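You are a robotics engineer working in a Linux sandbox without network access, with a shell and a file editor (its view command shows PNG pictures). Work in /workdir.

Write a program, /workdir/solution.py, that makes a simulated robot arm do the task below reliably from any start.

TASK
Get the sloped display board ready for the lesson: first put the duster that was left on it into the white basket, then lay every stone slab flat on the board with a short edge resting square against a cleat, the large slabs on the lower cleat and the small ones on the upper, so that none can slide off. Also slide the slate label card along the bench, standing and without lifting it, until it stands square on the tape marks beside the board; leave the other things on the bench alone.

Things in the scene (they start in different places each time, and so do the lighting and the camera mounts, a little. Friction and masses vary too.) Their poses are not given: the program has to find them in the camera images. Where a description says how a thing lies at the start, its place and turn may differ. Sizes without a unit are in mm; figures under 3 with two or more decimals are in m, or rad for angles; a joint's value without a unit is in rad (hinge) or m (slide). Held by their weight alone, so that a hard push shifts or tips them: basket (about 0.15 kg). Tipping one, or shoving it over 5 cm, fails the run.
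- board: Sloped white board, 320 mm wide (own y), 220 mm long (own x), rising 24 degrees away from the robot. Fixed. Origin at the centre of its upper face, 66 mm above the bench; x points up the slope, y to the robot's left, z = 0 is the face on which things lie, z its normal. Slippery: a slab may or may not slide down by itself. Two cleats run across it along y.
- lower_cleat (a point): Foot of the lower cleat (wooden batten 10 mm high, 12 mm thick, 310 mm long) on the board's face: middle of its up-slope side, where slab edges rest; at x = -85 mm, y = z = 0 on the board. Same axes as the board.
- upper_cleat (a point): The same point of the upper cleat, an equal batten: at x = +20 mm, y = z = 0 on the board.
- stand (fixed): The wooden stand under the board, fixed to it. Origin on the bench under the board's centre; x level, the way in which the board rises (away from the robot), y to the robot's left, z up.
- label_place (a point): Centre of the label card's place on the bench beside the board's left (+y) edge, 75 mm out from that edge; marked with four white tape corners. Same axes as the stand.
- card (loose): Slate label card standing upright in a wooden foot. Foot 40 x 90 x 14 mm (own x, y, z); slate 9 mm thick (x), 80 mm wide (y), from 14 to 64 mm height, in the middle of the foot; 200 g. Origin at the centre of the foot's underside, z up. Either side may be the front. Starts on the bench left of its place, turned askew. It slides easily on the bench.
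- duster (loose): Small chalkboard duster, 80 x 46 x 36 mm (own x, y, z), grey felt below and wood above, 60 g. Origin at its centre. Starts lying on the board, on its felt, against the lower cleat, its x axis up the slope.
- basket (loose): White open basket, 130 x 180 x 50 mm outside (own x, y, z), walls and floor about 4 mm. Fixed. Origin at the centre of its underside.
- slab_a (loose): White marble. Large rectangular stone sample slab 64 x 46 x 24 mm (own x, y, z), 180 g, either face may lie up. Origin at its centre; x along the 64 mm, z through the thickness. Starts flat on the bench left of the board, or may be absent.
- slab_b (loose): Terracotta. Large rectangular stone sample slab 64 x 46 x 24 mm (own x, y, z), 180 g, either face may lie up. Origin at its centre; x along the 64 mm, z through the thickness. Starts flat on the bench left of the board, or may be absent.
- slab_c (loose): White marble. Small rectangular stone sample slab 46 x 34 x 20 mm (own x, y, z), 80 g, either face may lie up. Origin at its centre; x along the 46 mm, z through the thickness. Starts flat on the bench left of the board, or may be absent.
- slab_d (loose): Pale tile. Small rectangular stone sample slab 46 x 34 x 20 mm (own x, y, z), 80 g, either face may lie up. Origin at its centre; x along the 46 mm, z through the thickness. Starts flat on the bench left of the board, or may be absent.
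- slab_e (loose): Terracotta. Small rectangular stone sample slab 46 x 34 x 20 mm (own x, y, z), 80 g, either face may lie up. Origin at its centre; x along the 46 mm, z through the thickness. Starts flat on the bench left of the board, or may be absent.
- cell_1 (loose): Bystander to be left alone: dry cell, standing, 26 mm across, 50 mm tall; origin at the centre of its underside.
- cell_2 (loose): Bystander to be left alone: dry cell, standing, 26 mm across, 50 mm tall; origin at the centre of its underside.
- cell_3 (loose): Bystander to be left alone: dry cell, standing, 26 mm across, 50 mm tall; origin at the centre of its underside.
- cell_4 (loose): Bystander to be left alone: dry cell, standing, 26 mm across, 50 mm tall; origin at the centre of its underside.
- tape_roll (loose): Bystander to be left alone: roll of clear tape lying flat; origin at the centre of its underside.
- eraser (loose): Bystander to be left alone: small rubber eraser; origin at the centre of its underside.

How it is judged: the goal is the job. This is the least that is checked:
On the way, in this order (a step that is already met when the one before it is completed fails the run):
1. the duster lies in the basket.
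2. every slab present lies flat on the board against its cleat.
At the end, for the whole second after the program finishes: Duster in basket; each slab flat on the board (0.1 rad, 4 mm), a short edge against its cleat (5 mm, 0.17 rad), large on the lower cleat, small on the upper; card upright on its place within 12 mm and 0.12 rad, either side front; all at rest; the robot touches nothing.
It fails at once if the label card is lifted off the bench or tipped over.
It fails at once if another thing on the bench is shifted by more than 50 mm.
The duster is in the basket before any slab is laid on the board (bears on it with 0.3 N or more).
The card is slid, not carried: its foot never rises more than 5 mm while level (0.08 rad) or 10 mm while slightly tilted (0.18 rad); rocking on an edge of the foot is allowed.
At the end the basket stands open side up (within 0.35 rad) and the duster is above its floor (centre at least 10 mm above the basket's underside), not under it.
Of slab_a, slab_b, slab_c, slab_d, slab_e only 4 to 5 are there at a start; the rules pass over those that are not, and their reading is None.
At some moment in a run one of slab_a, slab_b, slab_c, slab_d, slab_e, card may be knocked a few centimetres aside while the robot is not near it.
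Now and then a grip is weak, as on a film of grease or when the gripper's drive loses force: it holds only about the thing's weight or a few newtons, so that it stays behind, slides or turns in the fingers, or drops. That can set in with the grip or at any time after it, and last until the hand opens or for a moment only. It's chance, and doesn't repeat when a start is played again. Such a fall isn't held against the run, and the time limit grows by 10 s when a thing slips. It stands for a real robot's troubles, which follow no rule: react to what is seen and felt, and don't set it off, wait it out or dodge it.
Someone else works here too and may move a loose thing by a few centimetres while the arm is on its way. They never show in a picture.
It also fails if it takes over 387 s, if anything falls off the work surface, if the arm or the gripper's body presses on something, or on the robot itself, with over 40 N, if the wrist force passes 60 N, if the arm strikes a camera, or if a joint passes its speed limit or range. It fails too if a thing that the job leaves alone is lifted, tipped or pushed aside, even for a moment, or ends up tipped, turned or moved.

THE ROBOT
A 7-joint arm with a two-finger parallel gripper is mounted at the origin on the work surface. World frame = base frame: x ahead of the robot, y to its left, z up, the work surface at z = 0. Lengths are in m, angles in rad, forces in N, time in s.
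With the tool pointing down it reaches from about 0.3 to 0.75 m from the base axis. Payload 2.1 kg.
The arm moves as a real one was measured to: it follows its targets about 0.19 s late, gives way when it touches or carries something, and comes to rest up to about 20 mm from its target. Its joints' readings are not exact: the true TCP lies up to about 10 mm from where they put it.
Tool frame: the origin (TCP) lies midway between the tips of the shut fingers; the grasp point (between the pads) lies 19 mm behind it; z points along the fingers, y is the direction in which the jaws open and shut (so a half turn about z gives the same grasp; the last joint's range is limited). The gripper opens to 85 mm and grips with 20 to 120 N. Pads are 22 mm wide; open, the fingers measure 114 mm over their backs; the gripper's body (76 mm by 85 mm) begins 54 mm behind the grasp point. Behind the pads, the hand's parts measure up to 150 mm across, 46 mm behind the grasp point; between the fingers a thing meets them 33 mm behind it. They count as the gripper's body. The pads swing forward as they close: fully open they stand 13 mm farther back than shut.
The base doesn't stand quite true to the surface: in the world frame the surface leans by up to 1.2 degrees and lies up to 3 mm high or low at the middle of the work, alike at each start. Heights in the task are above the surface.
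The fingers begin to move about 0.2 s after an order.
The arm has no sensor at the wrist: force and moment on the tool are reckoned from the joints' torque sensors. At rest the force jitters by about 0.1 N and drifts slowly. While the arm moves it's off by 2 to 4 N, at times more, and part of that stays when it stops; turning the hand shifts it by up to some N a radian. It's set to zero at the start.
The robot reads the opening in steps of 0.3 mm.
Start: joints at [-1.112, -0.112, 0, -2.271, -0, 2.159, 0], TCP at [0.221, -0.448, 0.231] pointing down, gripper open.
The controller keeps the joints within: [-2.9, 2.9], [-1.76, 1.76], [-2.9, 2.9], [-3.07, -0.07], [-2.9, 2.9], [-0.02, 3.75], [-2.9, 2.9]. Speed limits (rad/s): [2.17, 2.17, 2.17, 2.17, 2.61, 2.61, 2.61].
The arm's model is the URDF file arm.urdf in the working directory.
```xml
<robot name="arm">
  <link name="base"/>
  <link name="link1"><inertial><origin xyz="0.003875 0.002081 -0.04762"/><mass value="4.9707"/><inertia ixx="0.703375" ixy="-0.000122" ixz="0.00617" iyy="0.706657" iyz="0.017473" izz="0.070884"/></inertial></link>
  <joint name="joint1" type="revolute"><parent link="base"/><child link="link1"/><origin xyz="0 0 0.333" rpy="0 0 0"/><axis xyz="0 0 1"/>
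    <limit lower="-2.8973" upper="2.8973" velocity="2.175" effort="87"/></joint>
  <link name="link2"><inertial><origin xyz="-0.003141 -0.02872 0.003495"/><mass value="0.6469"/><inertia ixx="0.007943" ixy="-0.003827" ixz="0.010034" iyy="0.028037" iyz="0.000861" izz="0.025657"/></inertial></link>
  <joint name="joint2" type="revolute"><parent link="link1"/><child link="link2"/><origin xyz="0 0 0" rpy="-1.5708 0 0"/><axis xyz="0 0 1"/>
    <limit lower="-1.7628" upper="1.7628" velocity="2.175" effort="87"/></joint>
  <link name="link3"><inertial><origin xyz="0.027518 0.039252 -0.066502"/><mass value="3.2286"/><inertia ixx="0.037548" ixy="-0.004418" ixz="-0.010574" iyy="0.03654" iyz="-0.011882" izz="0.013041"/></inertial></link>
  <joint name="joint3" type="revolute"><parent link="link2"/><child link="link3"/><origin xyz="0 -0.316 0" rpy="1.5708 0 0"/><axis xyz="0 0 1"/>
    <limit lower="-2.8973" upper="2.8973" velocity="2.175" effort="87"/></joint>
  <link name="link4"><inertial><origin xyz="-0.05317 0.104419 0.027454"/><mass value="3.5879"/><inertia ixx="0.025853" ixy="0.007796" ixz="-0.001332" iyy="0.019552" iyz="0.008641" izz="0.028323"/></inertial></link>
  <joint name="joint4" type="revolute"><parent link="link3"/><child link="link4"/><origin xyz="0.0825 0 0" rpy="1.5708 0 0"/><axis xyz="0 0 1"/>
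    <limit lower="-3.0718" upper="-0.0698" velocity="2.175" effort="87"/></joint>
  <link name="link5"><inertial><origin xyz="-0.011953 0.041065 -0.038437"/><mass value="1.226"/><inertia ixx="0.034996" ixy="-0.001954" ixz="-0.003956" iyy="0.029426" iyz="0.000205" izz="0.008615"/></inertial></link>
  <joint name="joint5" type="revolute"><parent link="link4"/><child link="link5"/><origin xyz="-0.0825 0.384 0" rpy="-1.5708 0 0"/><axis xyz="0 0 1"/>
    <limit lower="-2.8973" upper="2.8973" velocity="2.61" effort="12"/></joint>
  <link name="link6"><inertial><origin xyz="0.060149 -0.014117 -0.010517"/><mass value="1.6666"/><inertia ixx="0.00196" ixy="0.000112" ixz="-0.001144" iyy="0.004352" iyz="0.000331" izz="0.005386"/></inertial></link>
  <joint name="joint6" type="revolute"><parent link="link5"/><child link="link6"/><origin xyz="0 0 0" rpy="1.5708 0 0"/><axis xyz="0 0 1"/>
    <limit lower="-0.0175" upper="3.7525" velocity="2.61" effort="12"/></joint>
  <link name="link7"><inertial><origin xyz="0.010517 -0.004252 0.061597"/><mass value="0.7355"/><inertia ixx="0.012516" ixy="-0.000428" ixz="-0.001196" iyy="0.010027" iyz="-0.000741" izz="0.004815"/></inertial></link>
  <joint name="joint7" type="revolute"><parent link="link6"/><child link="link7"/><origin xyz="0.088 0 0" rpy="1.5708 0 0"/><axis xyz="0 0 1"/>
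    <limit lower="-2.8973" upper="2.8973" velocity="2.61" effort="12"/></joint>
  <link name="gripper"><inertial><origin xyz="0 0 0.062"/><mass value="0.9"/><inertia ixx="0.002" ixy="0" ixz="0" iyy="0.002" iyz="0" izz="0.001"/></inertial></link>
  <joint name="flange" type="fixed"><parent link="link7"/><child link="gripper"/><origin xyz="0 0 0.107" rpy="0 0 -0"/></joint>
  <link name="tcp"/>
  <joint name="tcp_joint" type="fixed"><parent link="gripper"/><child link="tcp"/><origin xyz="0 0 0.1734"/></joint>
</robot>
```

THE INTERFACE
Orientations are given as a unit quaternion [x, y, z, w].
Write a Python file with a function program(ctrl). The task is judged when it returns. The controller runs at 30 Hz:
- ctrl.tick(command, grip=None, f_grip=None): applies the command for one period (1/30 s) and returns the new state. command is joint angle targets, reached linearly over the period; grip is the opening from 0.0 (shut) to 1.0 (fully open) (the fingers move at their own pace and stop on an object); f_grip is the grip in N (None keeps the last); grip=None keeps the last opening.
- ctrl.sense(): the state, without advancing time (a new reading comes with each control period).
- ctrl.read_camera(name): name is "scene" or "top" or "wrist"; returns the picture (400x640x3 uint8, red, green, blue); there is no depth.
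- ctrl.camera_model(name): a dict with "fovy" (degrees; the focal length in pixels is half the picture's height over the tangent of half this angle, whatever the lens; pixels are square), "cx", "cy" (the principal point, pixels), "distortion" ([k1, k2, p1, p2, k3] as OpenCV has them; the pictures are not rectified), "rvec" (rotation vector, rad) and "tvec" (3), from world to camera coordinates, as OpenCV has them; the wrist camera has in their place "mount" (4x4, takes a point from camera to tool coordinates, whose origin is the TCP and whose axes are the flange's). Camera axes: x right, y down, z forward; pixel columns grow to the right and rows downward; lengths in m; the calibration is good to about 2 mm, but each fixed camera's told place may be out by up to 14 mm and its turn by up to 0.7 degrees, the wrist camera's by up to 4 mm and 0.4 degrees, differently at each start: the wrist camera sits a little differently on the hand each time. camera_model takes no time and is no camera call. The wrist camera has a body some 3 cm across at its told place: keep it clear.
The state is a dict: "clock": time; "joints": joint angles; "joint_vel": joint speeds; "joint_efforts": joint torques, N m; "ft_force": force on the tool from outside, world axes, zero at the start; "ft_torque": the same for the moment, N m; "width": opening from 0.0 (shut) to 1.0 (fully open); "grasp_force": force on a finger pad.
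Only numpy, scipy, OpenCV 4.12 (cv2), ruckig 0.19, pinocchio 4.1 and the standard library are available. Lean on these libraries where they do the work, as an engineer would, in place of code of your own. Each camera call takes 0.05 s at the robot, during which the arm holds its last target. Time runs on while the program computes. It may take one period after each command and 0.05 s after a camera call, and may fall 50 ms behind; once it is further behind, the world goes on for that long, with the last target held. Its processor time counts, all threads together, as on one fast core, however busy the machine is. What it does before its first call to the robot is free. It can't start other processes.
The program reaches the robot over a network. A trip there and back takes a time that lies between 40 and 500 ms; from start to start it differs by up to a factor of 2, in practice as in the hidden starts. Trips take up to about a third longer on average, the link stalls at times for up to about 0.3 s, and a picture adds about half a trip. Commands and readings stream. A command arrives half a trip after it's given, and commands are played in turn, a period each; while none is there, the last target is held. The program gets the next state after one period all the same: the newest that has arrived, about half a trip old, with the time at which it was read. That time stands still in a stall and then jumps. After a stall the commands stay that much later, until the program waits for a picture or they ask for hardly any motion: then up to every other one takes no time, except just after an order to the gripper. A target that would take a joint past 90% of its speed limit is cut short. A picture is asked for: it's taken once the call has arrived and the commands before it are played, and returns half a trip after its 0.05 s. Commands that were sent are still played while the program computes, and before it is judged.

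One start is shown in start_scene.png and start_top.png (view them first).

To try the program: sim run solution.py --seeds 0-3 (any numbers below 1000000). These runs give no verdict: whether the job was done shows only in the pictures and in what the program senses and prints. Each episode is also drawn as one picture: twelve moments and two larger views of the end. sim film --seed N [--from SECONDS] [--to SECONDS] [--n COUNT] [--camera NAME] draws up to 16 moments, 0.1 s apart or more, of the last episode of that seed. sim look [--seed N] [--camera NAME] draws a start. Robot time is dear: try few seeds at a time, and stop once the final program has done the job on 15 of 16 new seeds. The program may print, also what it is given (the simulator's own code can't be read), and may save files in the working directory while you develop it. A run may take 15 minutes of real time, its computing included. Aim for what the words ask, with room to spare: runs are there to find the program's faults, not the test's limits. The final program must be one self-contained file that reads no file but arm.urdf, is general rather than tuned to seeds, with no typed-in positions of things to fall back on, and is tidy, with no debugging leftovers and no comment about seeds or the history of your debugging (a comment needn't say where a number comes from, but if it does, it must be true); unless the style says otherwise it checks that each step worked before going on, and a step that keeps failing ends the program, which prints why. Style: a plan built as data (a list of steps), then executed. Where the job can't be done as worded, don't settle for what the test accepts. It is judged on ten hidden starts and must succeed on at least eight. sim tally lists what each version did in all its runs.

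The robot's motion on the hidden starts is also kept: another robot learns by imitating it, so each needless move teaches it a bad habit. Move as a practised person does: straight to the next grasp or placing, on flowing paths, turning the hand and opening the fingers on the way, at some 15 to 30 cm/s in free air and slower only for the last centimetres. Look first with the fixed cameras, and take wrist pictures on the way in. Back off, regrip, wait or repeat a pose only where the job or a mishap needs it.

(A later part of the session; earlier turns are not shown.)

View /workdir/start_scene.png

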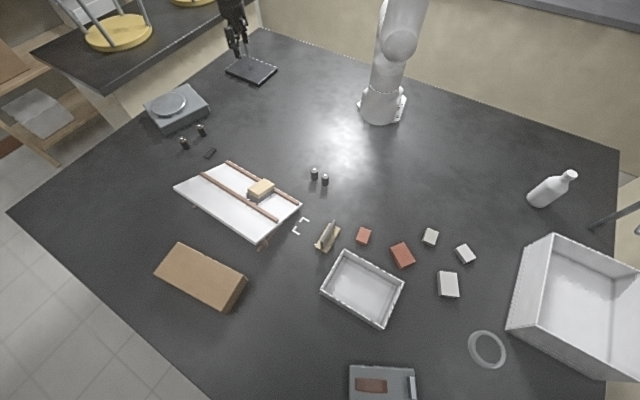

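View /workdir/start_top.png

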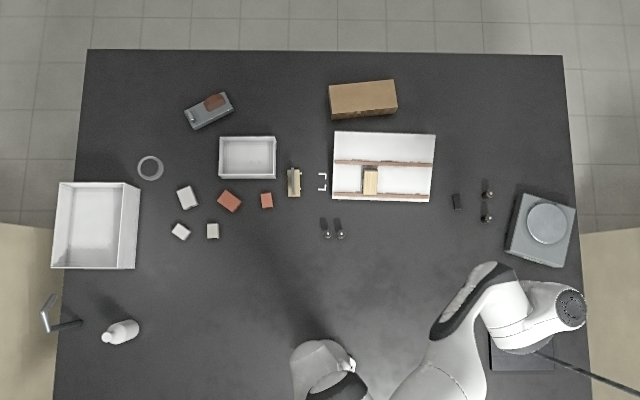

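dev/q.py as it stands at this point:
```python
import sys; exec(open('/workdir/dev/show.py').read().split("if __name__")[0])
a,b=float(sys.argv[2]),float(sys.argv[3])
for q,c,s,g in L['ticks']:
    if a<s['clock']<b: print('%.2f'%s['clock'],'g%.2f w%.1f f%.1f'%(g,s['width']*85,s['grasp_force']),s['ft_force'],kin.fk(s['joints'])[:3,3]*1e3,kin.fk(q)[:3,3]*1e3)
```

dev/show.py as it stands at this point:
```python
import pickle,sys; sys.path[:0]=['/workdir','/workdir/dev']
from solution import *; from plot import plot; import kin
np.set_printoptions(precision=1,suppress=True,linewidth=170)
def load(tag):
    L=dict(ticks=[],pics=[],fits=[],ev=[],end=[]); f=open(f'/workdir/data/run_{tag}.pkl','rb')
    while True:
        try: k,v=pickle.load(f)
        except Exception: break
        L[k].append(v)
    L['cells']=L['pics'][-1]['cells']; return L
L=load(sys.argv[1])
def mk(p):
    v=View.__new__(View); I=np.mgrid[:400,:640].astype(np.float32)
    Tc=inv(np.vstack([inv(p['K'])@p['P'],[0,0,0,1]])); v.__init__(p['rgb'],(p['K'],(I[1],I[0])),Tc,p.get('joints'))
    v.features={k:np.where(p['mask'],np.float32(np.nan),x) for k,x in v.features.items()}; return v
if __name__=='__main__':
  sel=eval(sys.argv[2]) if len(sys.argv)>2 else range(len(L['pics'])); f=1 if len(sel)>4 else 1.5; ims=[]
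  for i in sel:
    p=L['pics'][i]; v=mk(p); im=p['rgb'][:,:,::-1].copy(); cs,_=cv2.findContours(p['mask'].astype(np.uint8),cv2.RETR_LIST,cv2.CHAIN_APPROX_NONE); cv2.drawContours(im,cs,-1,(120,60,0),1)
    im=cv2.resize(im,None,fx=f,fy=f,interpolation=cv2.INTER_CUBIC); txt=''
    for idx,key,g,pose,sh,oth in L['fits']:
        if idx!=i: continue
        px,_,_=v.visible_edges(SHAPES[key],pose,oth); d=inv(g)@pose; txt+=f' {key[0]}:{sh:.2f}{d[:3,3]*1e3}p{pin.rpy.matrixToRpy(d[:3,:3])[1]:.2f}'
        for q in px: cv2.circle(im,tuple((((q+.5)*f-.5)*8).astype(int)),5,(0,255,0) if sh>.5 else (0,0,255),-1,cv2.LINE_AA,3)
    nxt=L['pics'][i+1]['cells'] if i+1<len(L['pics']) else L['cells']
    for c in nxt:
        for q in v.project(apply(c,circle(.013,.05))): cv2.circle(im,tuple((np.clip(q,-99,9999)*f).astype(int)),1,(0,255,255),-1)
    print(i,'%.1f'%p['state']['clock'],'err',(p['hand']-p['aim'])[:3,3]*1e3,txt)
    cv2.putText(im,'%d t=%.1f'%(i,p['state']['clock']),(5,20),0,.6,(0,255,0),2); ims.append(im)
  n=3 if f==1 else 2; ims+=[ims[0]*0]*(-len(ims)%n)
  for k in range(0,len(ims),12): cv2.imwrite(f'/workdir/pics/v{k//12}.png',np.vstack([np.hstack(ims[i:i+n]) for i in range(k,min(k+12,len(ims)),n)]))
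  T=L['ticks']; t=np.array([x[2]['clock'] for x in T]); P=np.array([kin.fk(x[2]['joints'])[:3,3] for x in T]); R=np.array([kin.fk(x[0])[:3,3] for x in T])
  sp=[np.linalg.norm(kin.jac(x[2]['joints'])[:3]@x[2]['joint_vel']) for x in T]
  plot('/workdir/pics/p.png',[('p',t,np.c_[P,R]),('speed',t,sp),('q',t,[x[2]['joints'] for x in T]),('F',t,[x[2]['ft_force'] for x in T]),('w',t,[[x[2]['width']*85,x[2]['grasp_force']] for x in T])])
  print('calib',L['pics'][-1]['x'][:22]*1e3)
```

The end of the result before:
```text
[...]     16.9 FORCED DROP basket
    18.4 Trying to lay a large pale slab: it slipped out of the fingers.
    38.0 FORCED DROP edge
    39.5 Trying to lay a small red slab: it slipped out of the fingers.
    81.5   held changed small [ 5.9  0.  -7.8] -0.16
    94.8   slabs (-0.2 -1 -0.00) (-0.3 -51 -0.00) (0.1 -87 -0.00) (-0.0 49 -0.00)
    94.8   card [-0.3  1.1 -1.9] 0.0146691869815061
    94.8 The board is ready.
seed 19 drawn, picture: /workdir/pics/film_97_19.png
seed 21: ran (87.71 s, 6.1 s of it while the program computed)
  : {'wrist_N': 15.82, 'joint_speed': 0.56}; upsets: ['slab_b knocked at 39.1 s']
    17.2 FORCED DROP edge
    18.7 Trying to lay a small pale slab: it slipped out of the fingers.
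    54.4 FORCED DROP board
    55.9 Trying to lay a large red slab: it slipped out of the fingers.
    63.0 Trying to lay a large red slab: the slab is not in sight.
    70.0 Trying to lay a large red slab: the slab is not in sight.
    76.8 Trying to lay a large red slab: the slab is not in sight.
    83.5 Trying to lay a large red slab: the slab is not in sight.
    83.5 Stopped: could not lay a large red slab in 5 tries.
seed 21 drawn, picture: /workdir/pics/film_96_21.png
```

```bash
cd /workdir; python3 - <<'E'
import sys; sys.argv=['','40']; exec(open('/workdir/dev/show.py').read().split("if __name__")[0])
for t in (40,17,21,18):
    L=load(t); print(t,[(i,round(p['state']['clock'],1)) for i,p in enumerate(L['pics'])])
E
python3 dev/show.py 40 "[0,11,12,13,14,15,16,17,18]" | cut -c1-400
```

View /workdir/pics/v0.png

```text
40 [(0, 0.2), (1, 4.0), (2, 5.4), (3, 10.2), (4, 12.4), (5, 15.1), (6, 20.1), (7, 22.8), (8, 25.8), (9, 31.2), (10, 33.7), (11, 37.1), (12, 42.0), (13, 44.5), (14, 47.9), (15, 52.8), (16, 55.3), (17, 58.6), (18, 63.7), (19, 66.3), (20, 68.3), (21, 76.0), (22, 83.8), (23, 91.6), (24, 99.5)]
17 [(0, 0.2), (1, 2.7), (2, 4.0), (3, 11.0), (4, 13.9), (5, 16.7), (6, 19.6), (7, 22.3), (8, 25.2), (9, 27.9), (10, 30.9)]
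21 [(0, 0.2), (1, 3.2), (2, 8.9), (3, 11.3), (4, 13.3), (5, 21.0), (6, 24.5), (7, 27.7), (8, 37.3), (9, 42.1), (10, 44.5), (11, 48.5), (12, 49.7), (13, 58.0), (14, 61.2), (15, 63.6), (16, 65.3), (17, 68.1), (18, 70.4), (19, 72.0), (20, 74.9), (21, 77.2), (22, 78.8), (23, 81.7), (24, 84.0)]
18 [(0, 0.3), (1, 4.0), (2, 8.8), (3, 11.1), (4, 13.2), (5, 14.5), (6, 19.5), (7, 22.1), (8, 25.6), (9, 30.7), (10, 33.2), (11, 36.8), (12, 42.2), (13, 44.7), (14, 48.4), (15, 53.8), (16, 56.3), (17, 59.3), (18, 68.8), (19, 73.7), (20, 76.2), (21, 78.2), (22, 83.2), (23, 85.4), (24, 90.5), (25, 94.3)]
0 0.2 err [0. 0. 0.]  board:0.97[ 2.2 -1.5 -0. ]p-0.00 basket:0.89[ 0.2  2.  -0. ]p0.00 duster:0.87[-3.9 -6.2  0. ]p-0.00 duster:0.60[ 6.7 12.5  0. ]p-0.00 duster:0.87[-3.9 -6.2  0. ]p-0.00 small:1.00[-1.1  0.4  0. ]p0.00 large:0.99[-0.   1.5 -0. ]p-0.00 small:0.95[-1.5  1.1 -0. ]p-0.00 small:1.00[-0.  -0.4  0. ]p-0.00 large:0.95[-0.7 -2.3 -0. ]p0.00 large:0.63[-2.7 -2.5 -0. ]p-0.00 small:0.56[ 1.
11 37.1 err [-0.9  0.9 -2.2]  small:0.92[0.  1.3 1.5]p-0.00 small:0.72[ 4.  -8.1  9.1]p0.00 large:0.99[-8.6  4.3 -1. ]p0.00 card:0.84[-0.4 -0.5  0.1]p-0.00
12 42.0 err [-1.  -0.4 -1.9]  small:0.95[ 2.5 -0.2 -0.3]p-0.00 board:0.95[ 0.1  0.4 -0.1]p-0.00 small:0.73[-1.4  0.1  0.4]p-0.00 large:0.93[-0.6 -0.5 -0.9]p-0.00
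13 44.5 err [-1.4 -1.2 -1.8]  small:0.93[2.5 0.1 0.4]p-0.00
14 47.9 err [ 0.4  1.5 -0.9]  small:1.00[-0.3  0.4  3.7]p-0.00
15 52.8 err [-1.7 -0.3 -1.8]  small:0.77[3.2 0.1 0.1]p0.00 board:0.98[ 0.5 -0.8  0.7]p0.00 small:0.75[-0.2  0.3  0.1]p-0.00 small:1.00[-2.  -0.1 -0.2]p-0.00 large:0.97[-0.5 -0.  -1. ]p-0.00
16 55.3 err [-1.7 -1.3 -1.6]  small:0.88[1.9 0.6 0.3]p-0.00
17 58.6 err [-0.5 -1.6 -2.4]  large:1.00[-0.9  0.9  0.1]p0.00
18 63.7 err [-1.1 -1.7 -2.2]  large:0.97[ 0.7 -0.2 -0.2]p0.00 board:0.97[ 1.2  0.9 -1.4]p-0.00 large:0.97[ 0.  -0.  -0.2]p-0.00
calib [ -3.1  -0.2   4.2  -4.1  15.9  -7.6  20.6   2.8   0.7  -2.2   4.    4.3   2.   -3.  -11.2  -2.1   7.3  -6.   -1.1  -2.3   9.4   9.5]
```

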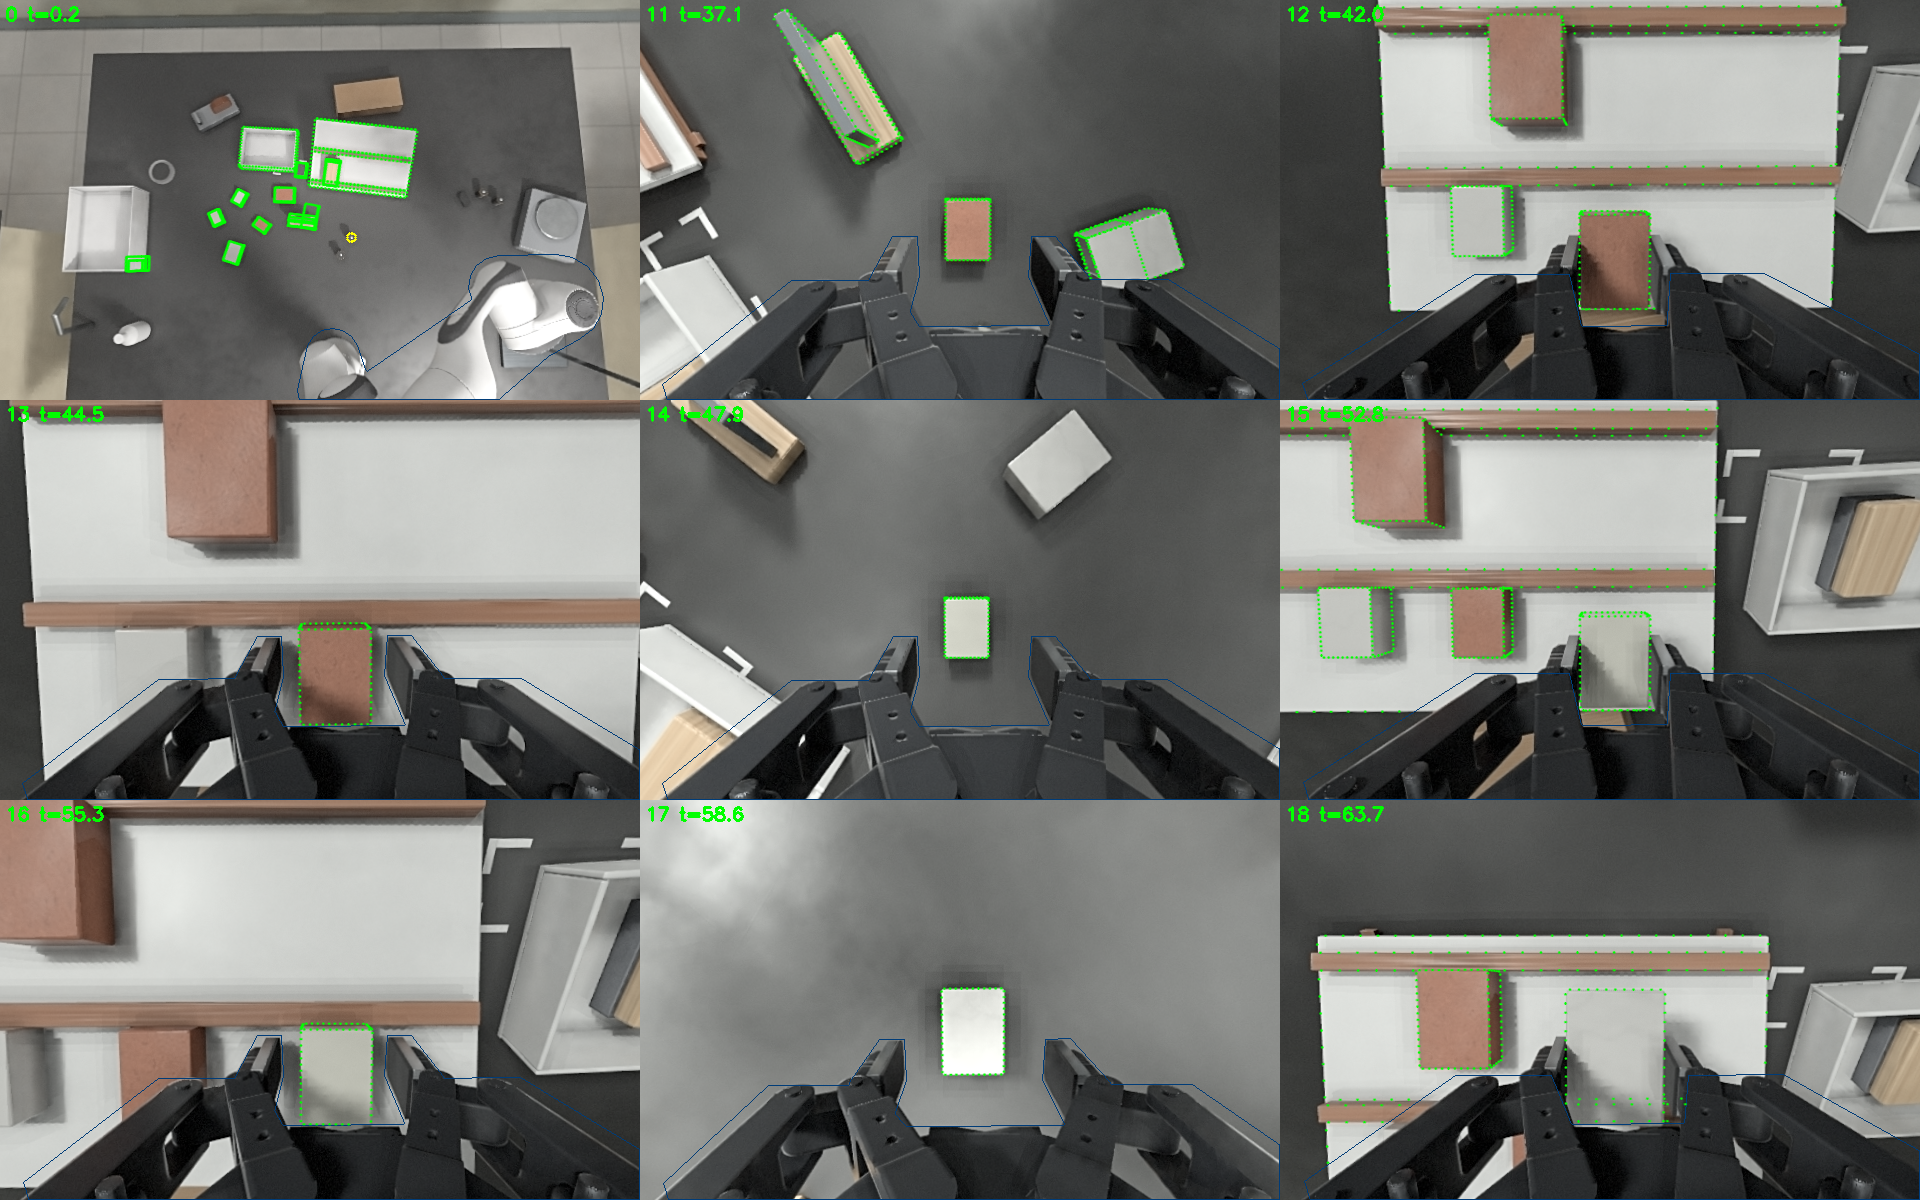

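```bash
cd /workdir; python3 dev/show.py 40 "[0,20,21]" | cut -c1-900; cp pics/v0.png pics/a.png;  python3 dev/show.py 17 "[1,2,3,4]" | cut -c1-400; cp pics/v0.png pics/b.png; python3 dev/show.py 21 "[13,14,15,16]" | cut -c1-600; python3 dev/show.py 18 "[19,20,21,22]" >/tmp/18.txt; cp pics/v0.png pics/d.png; python3 dev/show.py 21 "[13,14,15,16]" >/dev/null; cut -c1-300 /tmp/18.txt
```

View /workdir/pics/a.png

View /workdir/pics/b.png

View /workdir/pics/v0.png

```text
0 0.2 err [0. 0. 0.]  board:0.97[ 2.2 -1.5 -0. ]p-0.00 basket:0.89[ 0.2  2.  -0. ]p0.00 duster:0.87[-3.9 -6.2  0. ]p-0.00 duster:0.60[ 6.7 12.5  0. ]p-0.00 duster:0.87[-3.9 -6.2  0. ]p-0.00 small:1.00[-1.1  0.4  0. ]p0.00 large:0.99[-0.   1.5 -0. ]p-0.00 small:0.95[-1.5  1.1 -0. ]p-0.00 small:1.00[-0.  -0.4  0. ]p-0.00 large:0.95[-0.7 -2.3 -0. ]p0.00 large:0.63[-2.7 -2.5 -0. ]p-0.00 small:0.56[ 1.9 -0.6  0. ]p0.00 small:0.90[ 4.3 -2.2  0. ]p-0.00 card:0.77[-0.8  0.5  0. ]p0.00
20 68.3 err [ 2.7 -1.5 -0.2]  small:0.24[-2.5 -0.6 -0.1]p-0.00 small:0.29[-3.4  1.5  1.7]p-0.00 small:0.29[-3.5 -1.8 -0. ]p0.00 small:0.31[-0.2  1.   2.4]p-0.01 small:0.46[-1.5 -0.2  0. ]p0.00 small:0.26[ 1.3  1.3 -0.1]p-0.00 small:0.24[-3.1  2.7 -4.5]p0.04 small:0.63[0.8 2.1 0.3]p-0.00 small:0.47[ 1.6 -1.2 -0. ]p0.00 small:0.59[-0.4 -0.9  7.2]p0.08 small:0.45[ 2.4  0.4 -0.1]p0.00 small:0.47[ 1.  -1.4  1.7]p-0.00 small:0.66[ 0.3 -1.1  0. ]p0.00 small:0.44[ 2.1 -0.3 -0. ]p-0.00 small:0.47[ 0.4  1.3 -2.6]p-0.05
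21 76.0 err [0.8 1.7 0.2]  small:0.40[-0.5  1.3 -0. ]p0.00 small:0.43[-0.1 -1.1 -1.3]p0.13 small:0.22[-3.1  2.5 -0.1]p-0.00 small:0.33[-5.3  6.2 -5.8]p0.15 small:0.41[ 2.2  3.1 -0. ]p-0.00 small:0.28[0.3 2.6 0.1]p0.00 small:0.29[-2.9  4.5 -3.4]p0.05 small:0.64[-0.3 -0.5  0.2]p-0.00 small:0.51[-2.  -1.9 -0.1]p0.00 small:0.76[ 0.8 -1.1  8.4]p-0.13 small:0.47[-1.9  1.4 -0.1]p-0.00 small:0.74[ 1.7 -1.9 -1.2]p-0.12 small:0.52[ 0.4  3.6 -0.1]p0.00 small:0.64[ 0.5 -1.3 -3.6]p-0.01 small:0.44[-2.4  2.7 -0. ]p-0.00 small:0.43[ 6.1 -4.2 -2.1]p-0.16
calib [ -3.1  -0.2   4.2  -4.1  15.9  -7.6  20.6   2.8   0.7  -2.2   4.    4.3   2.   -3.  -11.2  -2.1   7.3  -6.   -1.1  -2.3   9.4   9.5]
1 2.7 err [-1.6  0.5 -3. ]  board:0.91[-0.8  0.7  1.1]p-0.00 duster:0.70[ 1.6 -0.2  0. ]p-0.00 duster:0.70[ 1.6 -0.2  0. ]p-0.00
2 4.0 err [ 2.3 -0.8 -0.3]  board:0.93[-1.3 -2.1 -0.9]p0.00 duster:1.00[0.9 1.  0. ]p0.00 duster:1.00[0.9 1.  0. ]p0.00
3 11.0 err [-0.8 -2.   0.5]  duster:0.27[-9.2  2.8  0. ]p-0.00
4 13.9 err [ 0.4  0.3 -0.9]  duster:0.16[-7.9  8.6 -0. ]p0.00
calib [ 0.  -2.6  0.8 -2.7 10.7 -4.8 16.2  1.  -0.3 -0.7  0.4 -0.6  0.7  9.4 -5.   1.8  4.4  5.2 -4.6 -0.4 -1.6  4.3]
13 58.0 err [1.3 1.7 2.2]  small:0.55[-0.6  0.2  4.6]p0.00 large:0.81[ 3.5 -1.1 -0.3]p0.00 large:0.95[-2.6  3.4  0.3]p0.05 large:1.00[ 0.9  1.  -0.4]p0.00 large:0.37[-1.9  0.   0. ]p0.00 large:0.41[-0.   1.2 -1.3]p0.12 large:0.54[-5.1 -1.   0. ]p0.00 large:0.58[ 0.8 -2.8  4.4]p-0.05 large on its end:0.38[-1.1  2.9  1.9]p-0.00
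14 61.2 err [ 0.4 -1.5 -1.1]  large:1.00[ 4.8 -1.1 -0.8]p0.00 small:0.67[-8.7 -6.  -0.8]p0.00 small:0.72[-3.5 -4.1 -0.2]p0.00
15 63.6 err [-0.8  1.6 -1.7]  small:0.62[ 1.7 -1.2  5.7]p-0.00 large:0.21[ 0.3  2.5 -0. ]p-0.00 large:0.38[-3.1 -3.1  5.7]p0.03 large:0.45[-2.   0.9  0.6]p0.00 large:0.51[-1.   0.1  1.1]p-0.10 large:0.25[-0.   0.2 -0.1]p-0.00 large:0.25[-0.2  2.7 -2.5]p-0.06 large:0.40[-2.5 -2.9  0. ]p-0.00 large:0.52[ 2.  -5.8  3.2]p-0.07
16 65.3 err [-0.5 -2.   1.8]  small:0.71[-1.6 -1.7  7.5]p0.00 large:0.35[-1.   2.1  0. ]p-0.00 large:0.30[ 2.8  2.8 -0.1]p0.00 large:0.23[-1.3  1.4 -1.3]p0.02 large:0.26[-0.5  0.9  0. ]p-0.00 large:0.32[-3.1 -1.2 -3.7]p-0.01 large:0.22[ 0.5  3.3 -0.1]p-0.00 large:0.34[-1.1  5.4  1.7]p0.14 large on its end:0.47[-1.7  3.7  0.3]p-0.00
calib [-0.5 -4.5  4.2 -2.4 12.9  0.8 23.8  1.3  2.1  1.3  2.7 -3.9  0.4  7.8  3.7 -0.1 -3.4  4.8 -3.8  1.3  0.8  4.5]
19 73.7 err [-2.1 -2.2 -1.8]  large:0.70[-0.7  0.8  0.1]p-0.00 board:0.93[ 0.6 -0.5 -1. ]p-0.00 large:0.94[-0.1 -0.7 -0.1]p-0.00
20 76.2 err [-3.6 -1.   0. ]  large:0.84[1.3 0.8 1. ]p0.00
21 78.2 err [ 1.6  0.9 -0. ]  board:0.74[ 0.7 -0.7 -0.2]p-0.00 board:0.68[0.5 0.  2.1]p-0.00 basket:1.00[ 1.8 -0.7 -1.1]p-0.00
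22 83.2 err [1.5 0.2 1. ]  basket:1.00[ 1.2  1.  -1.6]p-0.00
calib [ 0.9  2.   3.  -6.1 21.4 -2.8 14.1 -0.  -2.6 -0.9  0.5  3.1  1.7  6.4 -0.3 -6.2 -2.6 -0.5 -1.3 -0.5  8.3 13.9]
```

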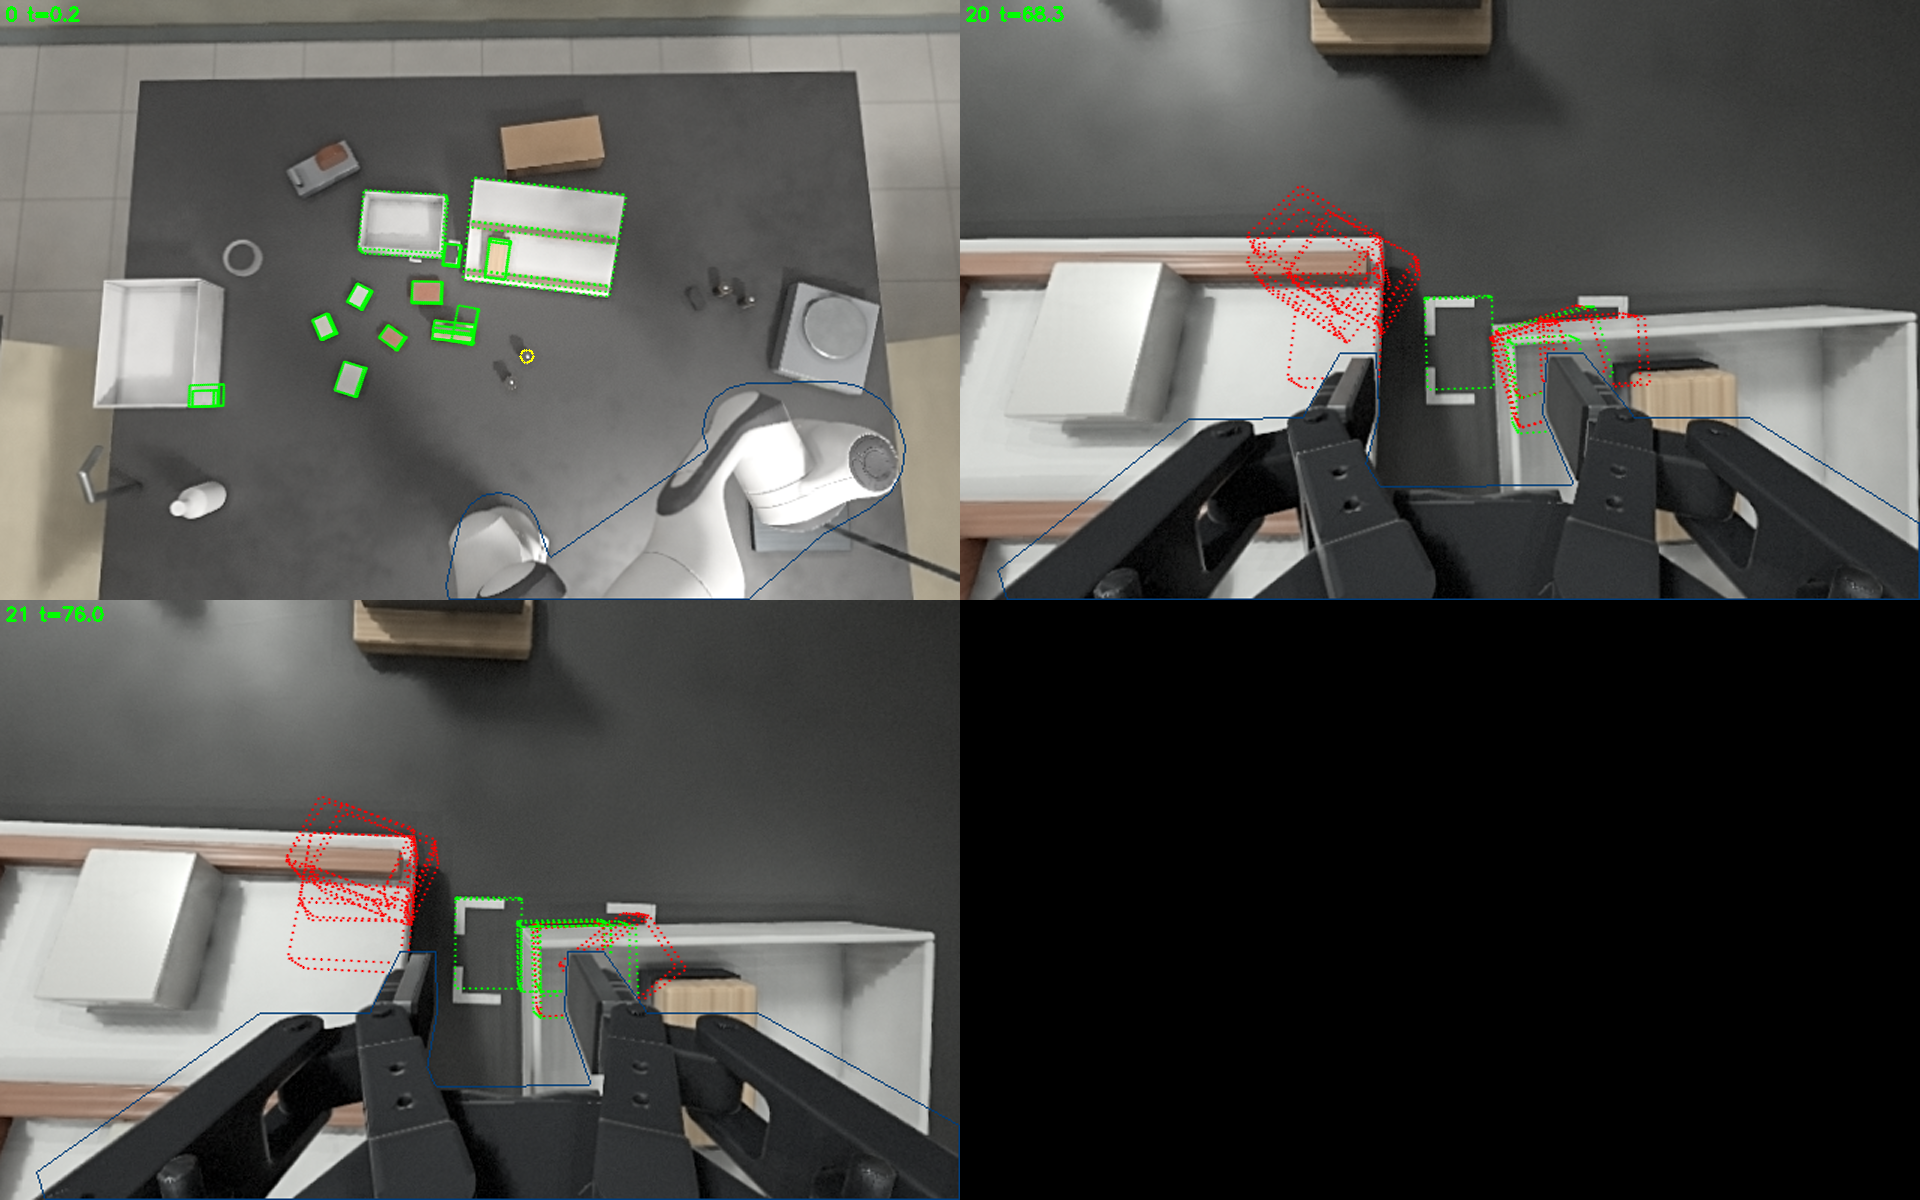

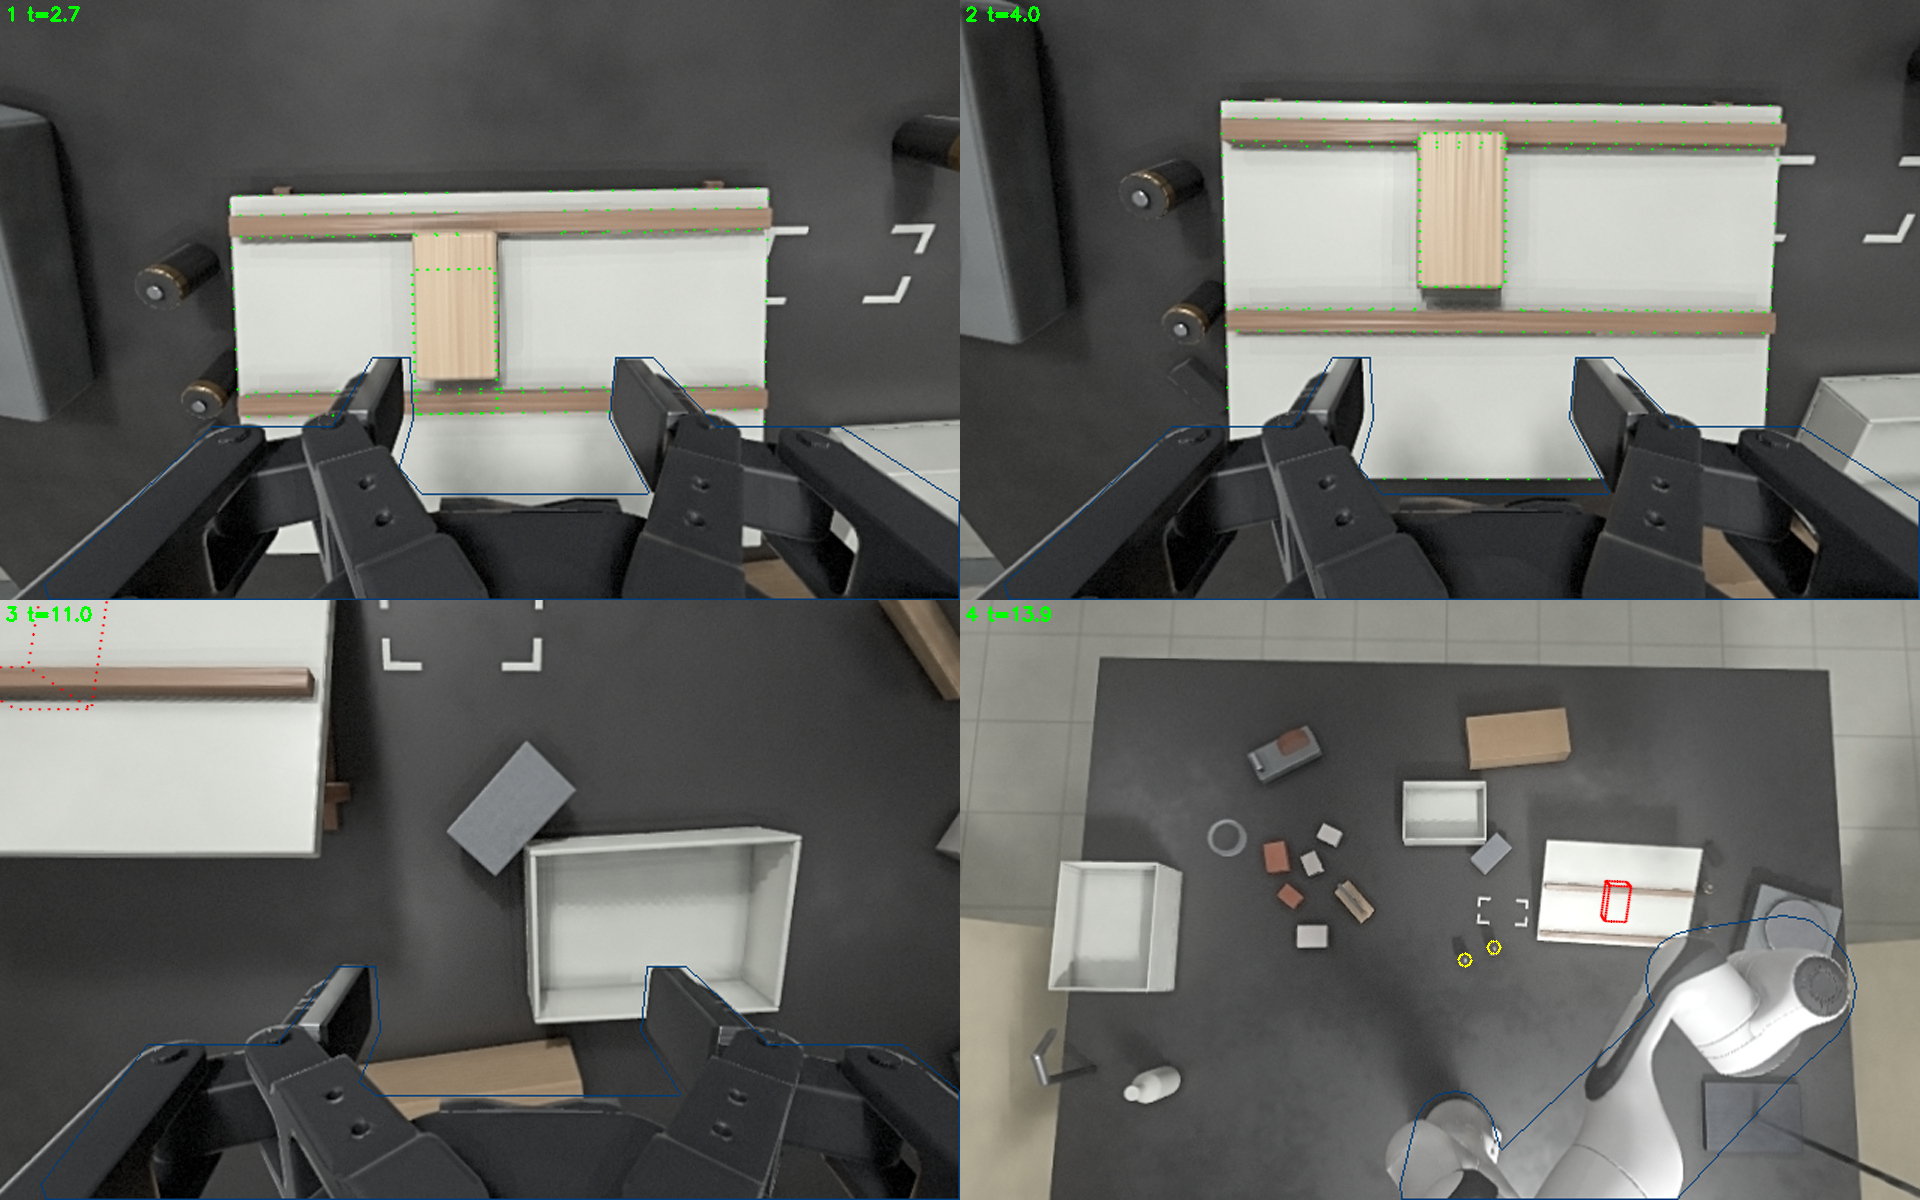

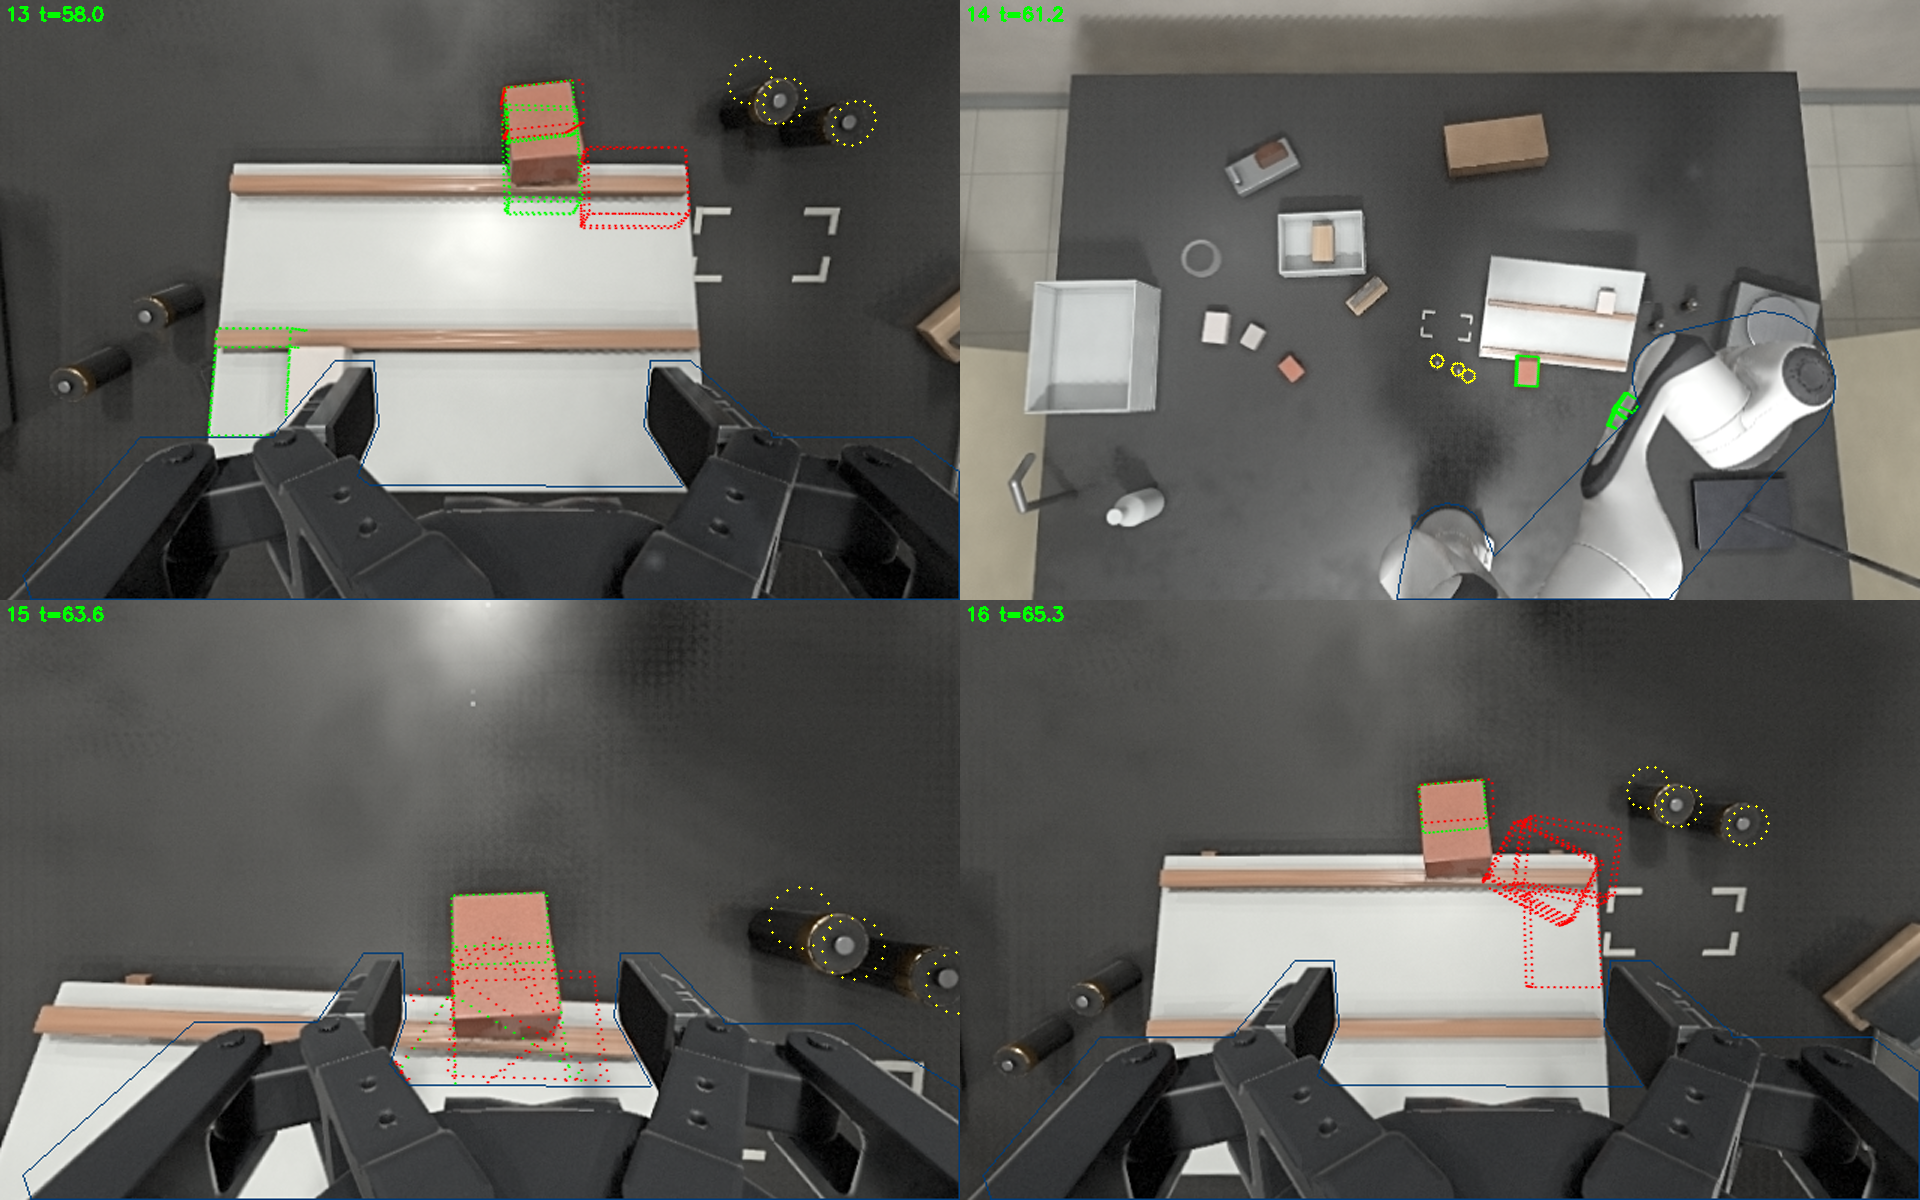

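```bash
cd /workdir; cat dev/t3.py | head -40; python3 - <<'E'
import sys; sys.argv=['','18']; exec(open('/workdir/dev/show.py').read().split("if __name__")[0])
np.set_printoptions(precision=3)
L=load(17); v=mk(L['pics'][3]); print('felt wrist',[v.features[k][130:145,335:345].mean() for k in('light','warm','reddish')],'bench',[v.features[k][100:115,435:445].mean() for k in('light','warm','reddish')],'board',[v.features[k][100:115,100:145].mean() for k in('light','warm','reddish')])
v=mk(L['pics'][4]); print('felt top',[v.features[k][167:172,352:357].mean() for k in('light','warm','reddish')])
print([ (inv(L['pics'][1]['things'][0][2]@FACE)@L['pics'][1]['things'][2][2])[:3,3]])
for t,i in ((18,21),(23,None),(46,None)):
    L=load(t); T=L['ticks']
    F=[(f[0],f[3][:3,3]*1e3) for f in L['fits'] if f[1][0]=='basket']; print(F[-3:])
    i=i or [f[0] for f in L['fits'] if f[1][0]=='basket' and L['pics'][f[0]]['state']['clock']>55][0]
    t0=L['pics'][i]['state']['clock']
    for x in T[::6]:
        if t0+1.2<x[2]['clock']<t0+4.4: print('%.1f'%x[2]['clock'],(kin.fk(x[0])[:3,3]*1e3).round(1),(kin.fk(x[2]['joints'])[:3,3]*1e3).round(1),round(x[2]['width']*85))
    print([e for e in L['ev'] if 'close 4:' in e])
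E
```

```text
import pickle,sys,time
exec(open('src/1_head.py').read()+open('src/2_vision.py').read())
np.set_printoptions(precision=1,suppress=True,linewidth=160)
for s in range(60):
    w=pickle.load(open(f'data/w{s}.pkl','rb')); P=w['B']@PLACE; K=Thing('basket','pale',w['K']); B=Thing('board','pale',w['B'])
    foot=apply(P,np.vstack([rectangle(SIZE['card'])[0],rectangle(SIZE['card'],grow=-.01)[0]])); out=''
    if K.distance(foot).min()<.004:
        bo=apply(w['B'],rectangle([.205,.32])[0])
        for mx in (0,.2,.35,.5):
            mv=grid(span(.08,.002),span(.08,.002),span(mx,.05)); pts=np.vstack([foot,bo[bo[:,1]>w['B'][1,3]+.1]]); p=apply(inv(K.pose),pts)[None,:,:2]-mv[:,None,:2]
            c,sn=np.cos(mv[:,2:]),np.sin(mv[:,2:]); dd=box_distance(c*p[...,0]+sn*p[...,1],-sn*p[...,0]+c*p[...,1],.065,.09).min(1)
            n=np.where(dd>.003,np.linalg.norm(mv[:,:2],axis=1),9); out+=' basket(%.2f) %s'%(mx,mv[n.argmin()]*[1e3,1e3,57])
    for c in w['cells']:
        d=Thing('card','wood',P).distance(c[:3,3])-.013
        if d<.008: out+=' cell %.0f at %s'%(d*1e3,apply(inv(P),c[:3,3])[:2]*1e3)
    S=[Thing(*x) for x in w['S']]; fixed=[apply(w['C'],rectangle(SIZE['card'])[0]),apply(w['K'],rectangle(SIZE['basket'])[0]),apply(w['R'],circle(.04,0,40))]
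    cl=[]
    while S:
        def clear(t):
            p=apply(inv(t.pose),np.vstack(fixed+[apply(o.pose,rectangle(o.size,step=.002)[0]) for o in S if o is not t]))
            return box_distance(p[:,0],np.abs(p[:,1])-t.size[1]/2-.007-.007,.011,.007).min()
        t=max(S,key=clear); cl.append(clear(t)); S.remove(t)
    if min(cl)<.008: out+=' slab clear %.0f'%(min(cl)*1e3)
    if out: print(s,out)
sys.path.insert(0,'dev'); import kin
np.set_printoptions(precision=2)
for x,y in ((.38,-.42),(.38,0),(.5,-.1),(.6,-.3),(.72,-.2),(.72,0.05)):
  for yaw in (-.15,.15):
    q=kin.ik(kin.pose([x,y,.05],yaw,.42),np.array([0,0.2,0,-2.2,0,2.6,0]),200); print(x,y,q,np.linalg.svd(kin.jac(q))[1][-1])
felt wrist [np.float32(4.960572), np.float32(-0.046055827), np.float32(-0.024978697)] bench [np.float32(4.3984723), np.float32(0.0034729384), np.float32(-0.007346403)] board [np.float32(5.4101615), np.float32(0.01920137), np.float32(-0.011494218)]
felt top [np.float32(5.086229), np.float32(-0.04678969), np.float32(-0.020894492)]
[array([-0.055, -0.023,  0.   ])]
[(2, array([616.218, 227.153,   1.183])), (21, array([609.284, 231.128,   0.649])), (22, array([599.923, 278.691,   0.876]))]
79.4 [619.4 138.9  35.2] [617.6 139.2  44.8] 28
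79.6 [619.4 138.9  35.2] [617.7 139.6  34. ] 28
79.8 [619.4 138.9  35.2] [617.7 139.6  33.7] 28
80.0 [619.4 138.9  35.2] [617.7 139.6  33.7] 13
80.2 [619.4 138.9  35.2] [617.9 139.6  34. ] 3
80.4 [618.  143.2  34.7] [617.9 139.6  34. ] 3
80.6 [615.3 155.   34.2] [617.9 139.8  33.9] 3
80.8 [613.2 166.6  34.4] [615.  151.8  33.9] 3
81.0 [611.2 178.2  34.6] [612.6 162.1  34.1] 3
81.2 [610.2 183.9  34.7] [610.  175.2  34.2] 3
81.4 [610.2 184.   34.7] [608.6 185.1  34.3] 3
81.6 [610.2 184.   34.7] [608.4 186.2  34.3] 3
81.8 [610.2 184.   34.8] [608.3 186.1  34.2] 8
82.0 [610.2 183.9  44.6] [608.4 185.6  34.1] 28
82.2 [610.1 183.6  74.2] [609.3 185.5  35.8] 28
82.4 [610.  183.2 106.8] [611.1 185.5  55.9] 28
82.6 [610.  183.1 119.4] [612.  184.7  87.9] 28
['close 4: hand-aim [-1.4  0.8 -1.3] w 2.5']
[(2, array([647.607, 115.965,  -0.798])), (17, array([643.983, 124.058,  -0.184])), (18, array([659.726, 124.698,  -0.073]))]
59.9 [582.9  77.3  34.5] [579.5  78.5  40.1] 28
60.1 [582.9  77.3  34.5] [579.4  78.5  31.9] 28
60.3 [582.9  77.3  34.5] [579.5  78.5  31.9] 28
60.5 [582.9  77.3  34.5] [579.6  78.6  32. ] 9
60.7 [582.7  77.5  34.2] [580.2  78.5  32.6] 3
60.9 [589.1  78.   33.2] [580.2  78.5  32.6] 3
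61.1 [597.6  78.4  32.6] [581.7  78.6  32.5] 3
61.3 [598.2  78.4  32.6] [593.3  78.6  32.3] 3
61.5 [598.2  78.4  32.6] [599.4  78.8  32.3] 3
61.7 [598.2  78.4  32.6] [599.4  78.8  32.3] 3
61.9 [598.2  78.3  37. ] [599.   78.7  32. ] 28
62.1 [598.1  78.   60.5] [599.1  78.7  32.2] 28
62.3 [598.   77.6  96.1] [601.   78.4  42.8] 28
62.5 [597.9  77.3 115.3] [600.8  77.9  78.7] 28
62.7 [597.9  77.3 117.7] [598.8  77.2 108.8] 28
['close 4: hand-aim [ 1.1  2.8 -1.9] w 2.5']
[(0, array([618.502,  58.327,  -0.   ])), (2, array([620.446,  56.648,  -0.202])), (16, array([614.008,  64.648,  -1.494]))]
61.5 [557.5  10.3  33.4] [553.1  11.7  32.6] 28
61.6 [557.5  10.3  33.4] [553.6  11.7  31.3] 28
61.8 [557.5  10.3  33.4] [553.6  11.7  31.3] 28
62.0 [557.5  10.3  33.4] [554.2  11.6  31.7] 3
62.2 [557.3  10.6  33. ] [554.4  11.6  31.9] 3
62.5 [565.2  11.1  32.2] [554.4  11.6  31.9] 3
62.6 [576.3  11.2  31.7] [555.3  11.5  31.9] 3
62.9 [585.7  11.1  31.6] [567.3  11.4  31.6] 3
63.0 [586.3  11.1  31.6] [578.8  11.2  31.6] 3
63.2 [586.3  11.1  31.6] [588.5  11.7  31.6] 3
63.5 [586.3  11.1  31.6] [588.7  11.7  31.6] 3
63.6 [586.3  11.   36. ] [588.   11.8  31.1] 19
63.8 [585.1  10.7  59.6] [587.9  11.8  31.1] 28
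64.0 [575.7   9.6  86.5] [589.2  11.3  37.8] 28
64.2 [555.9   7.8  96.2] [588.8  11.   63.3] 28
64.5 [533.1   5.8  99.2] [576.9   9.5  90.4] 28
['close 4: hand-aim [ 1.3  3.  -1.6] w 2.5']
```

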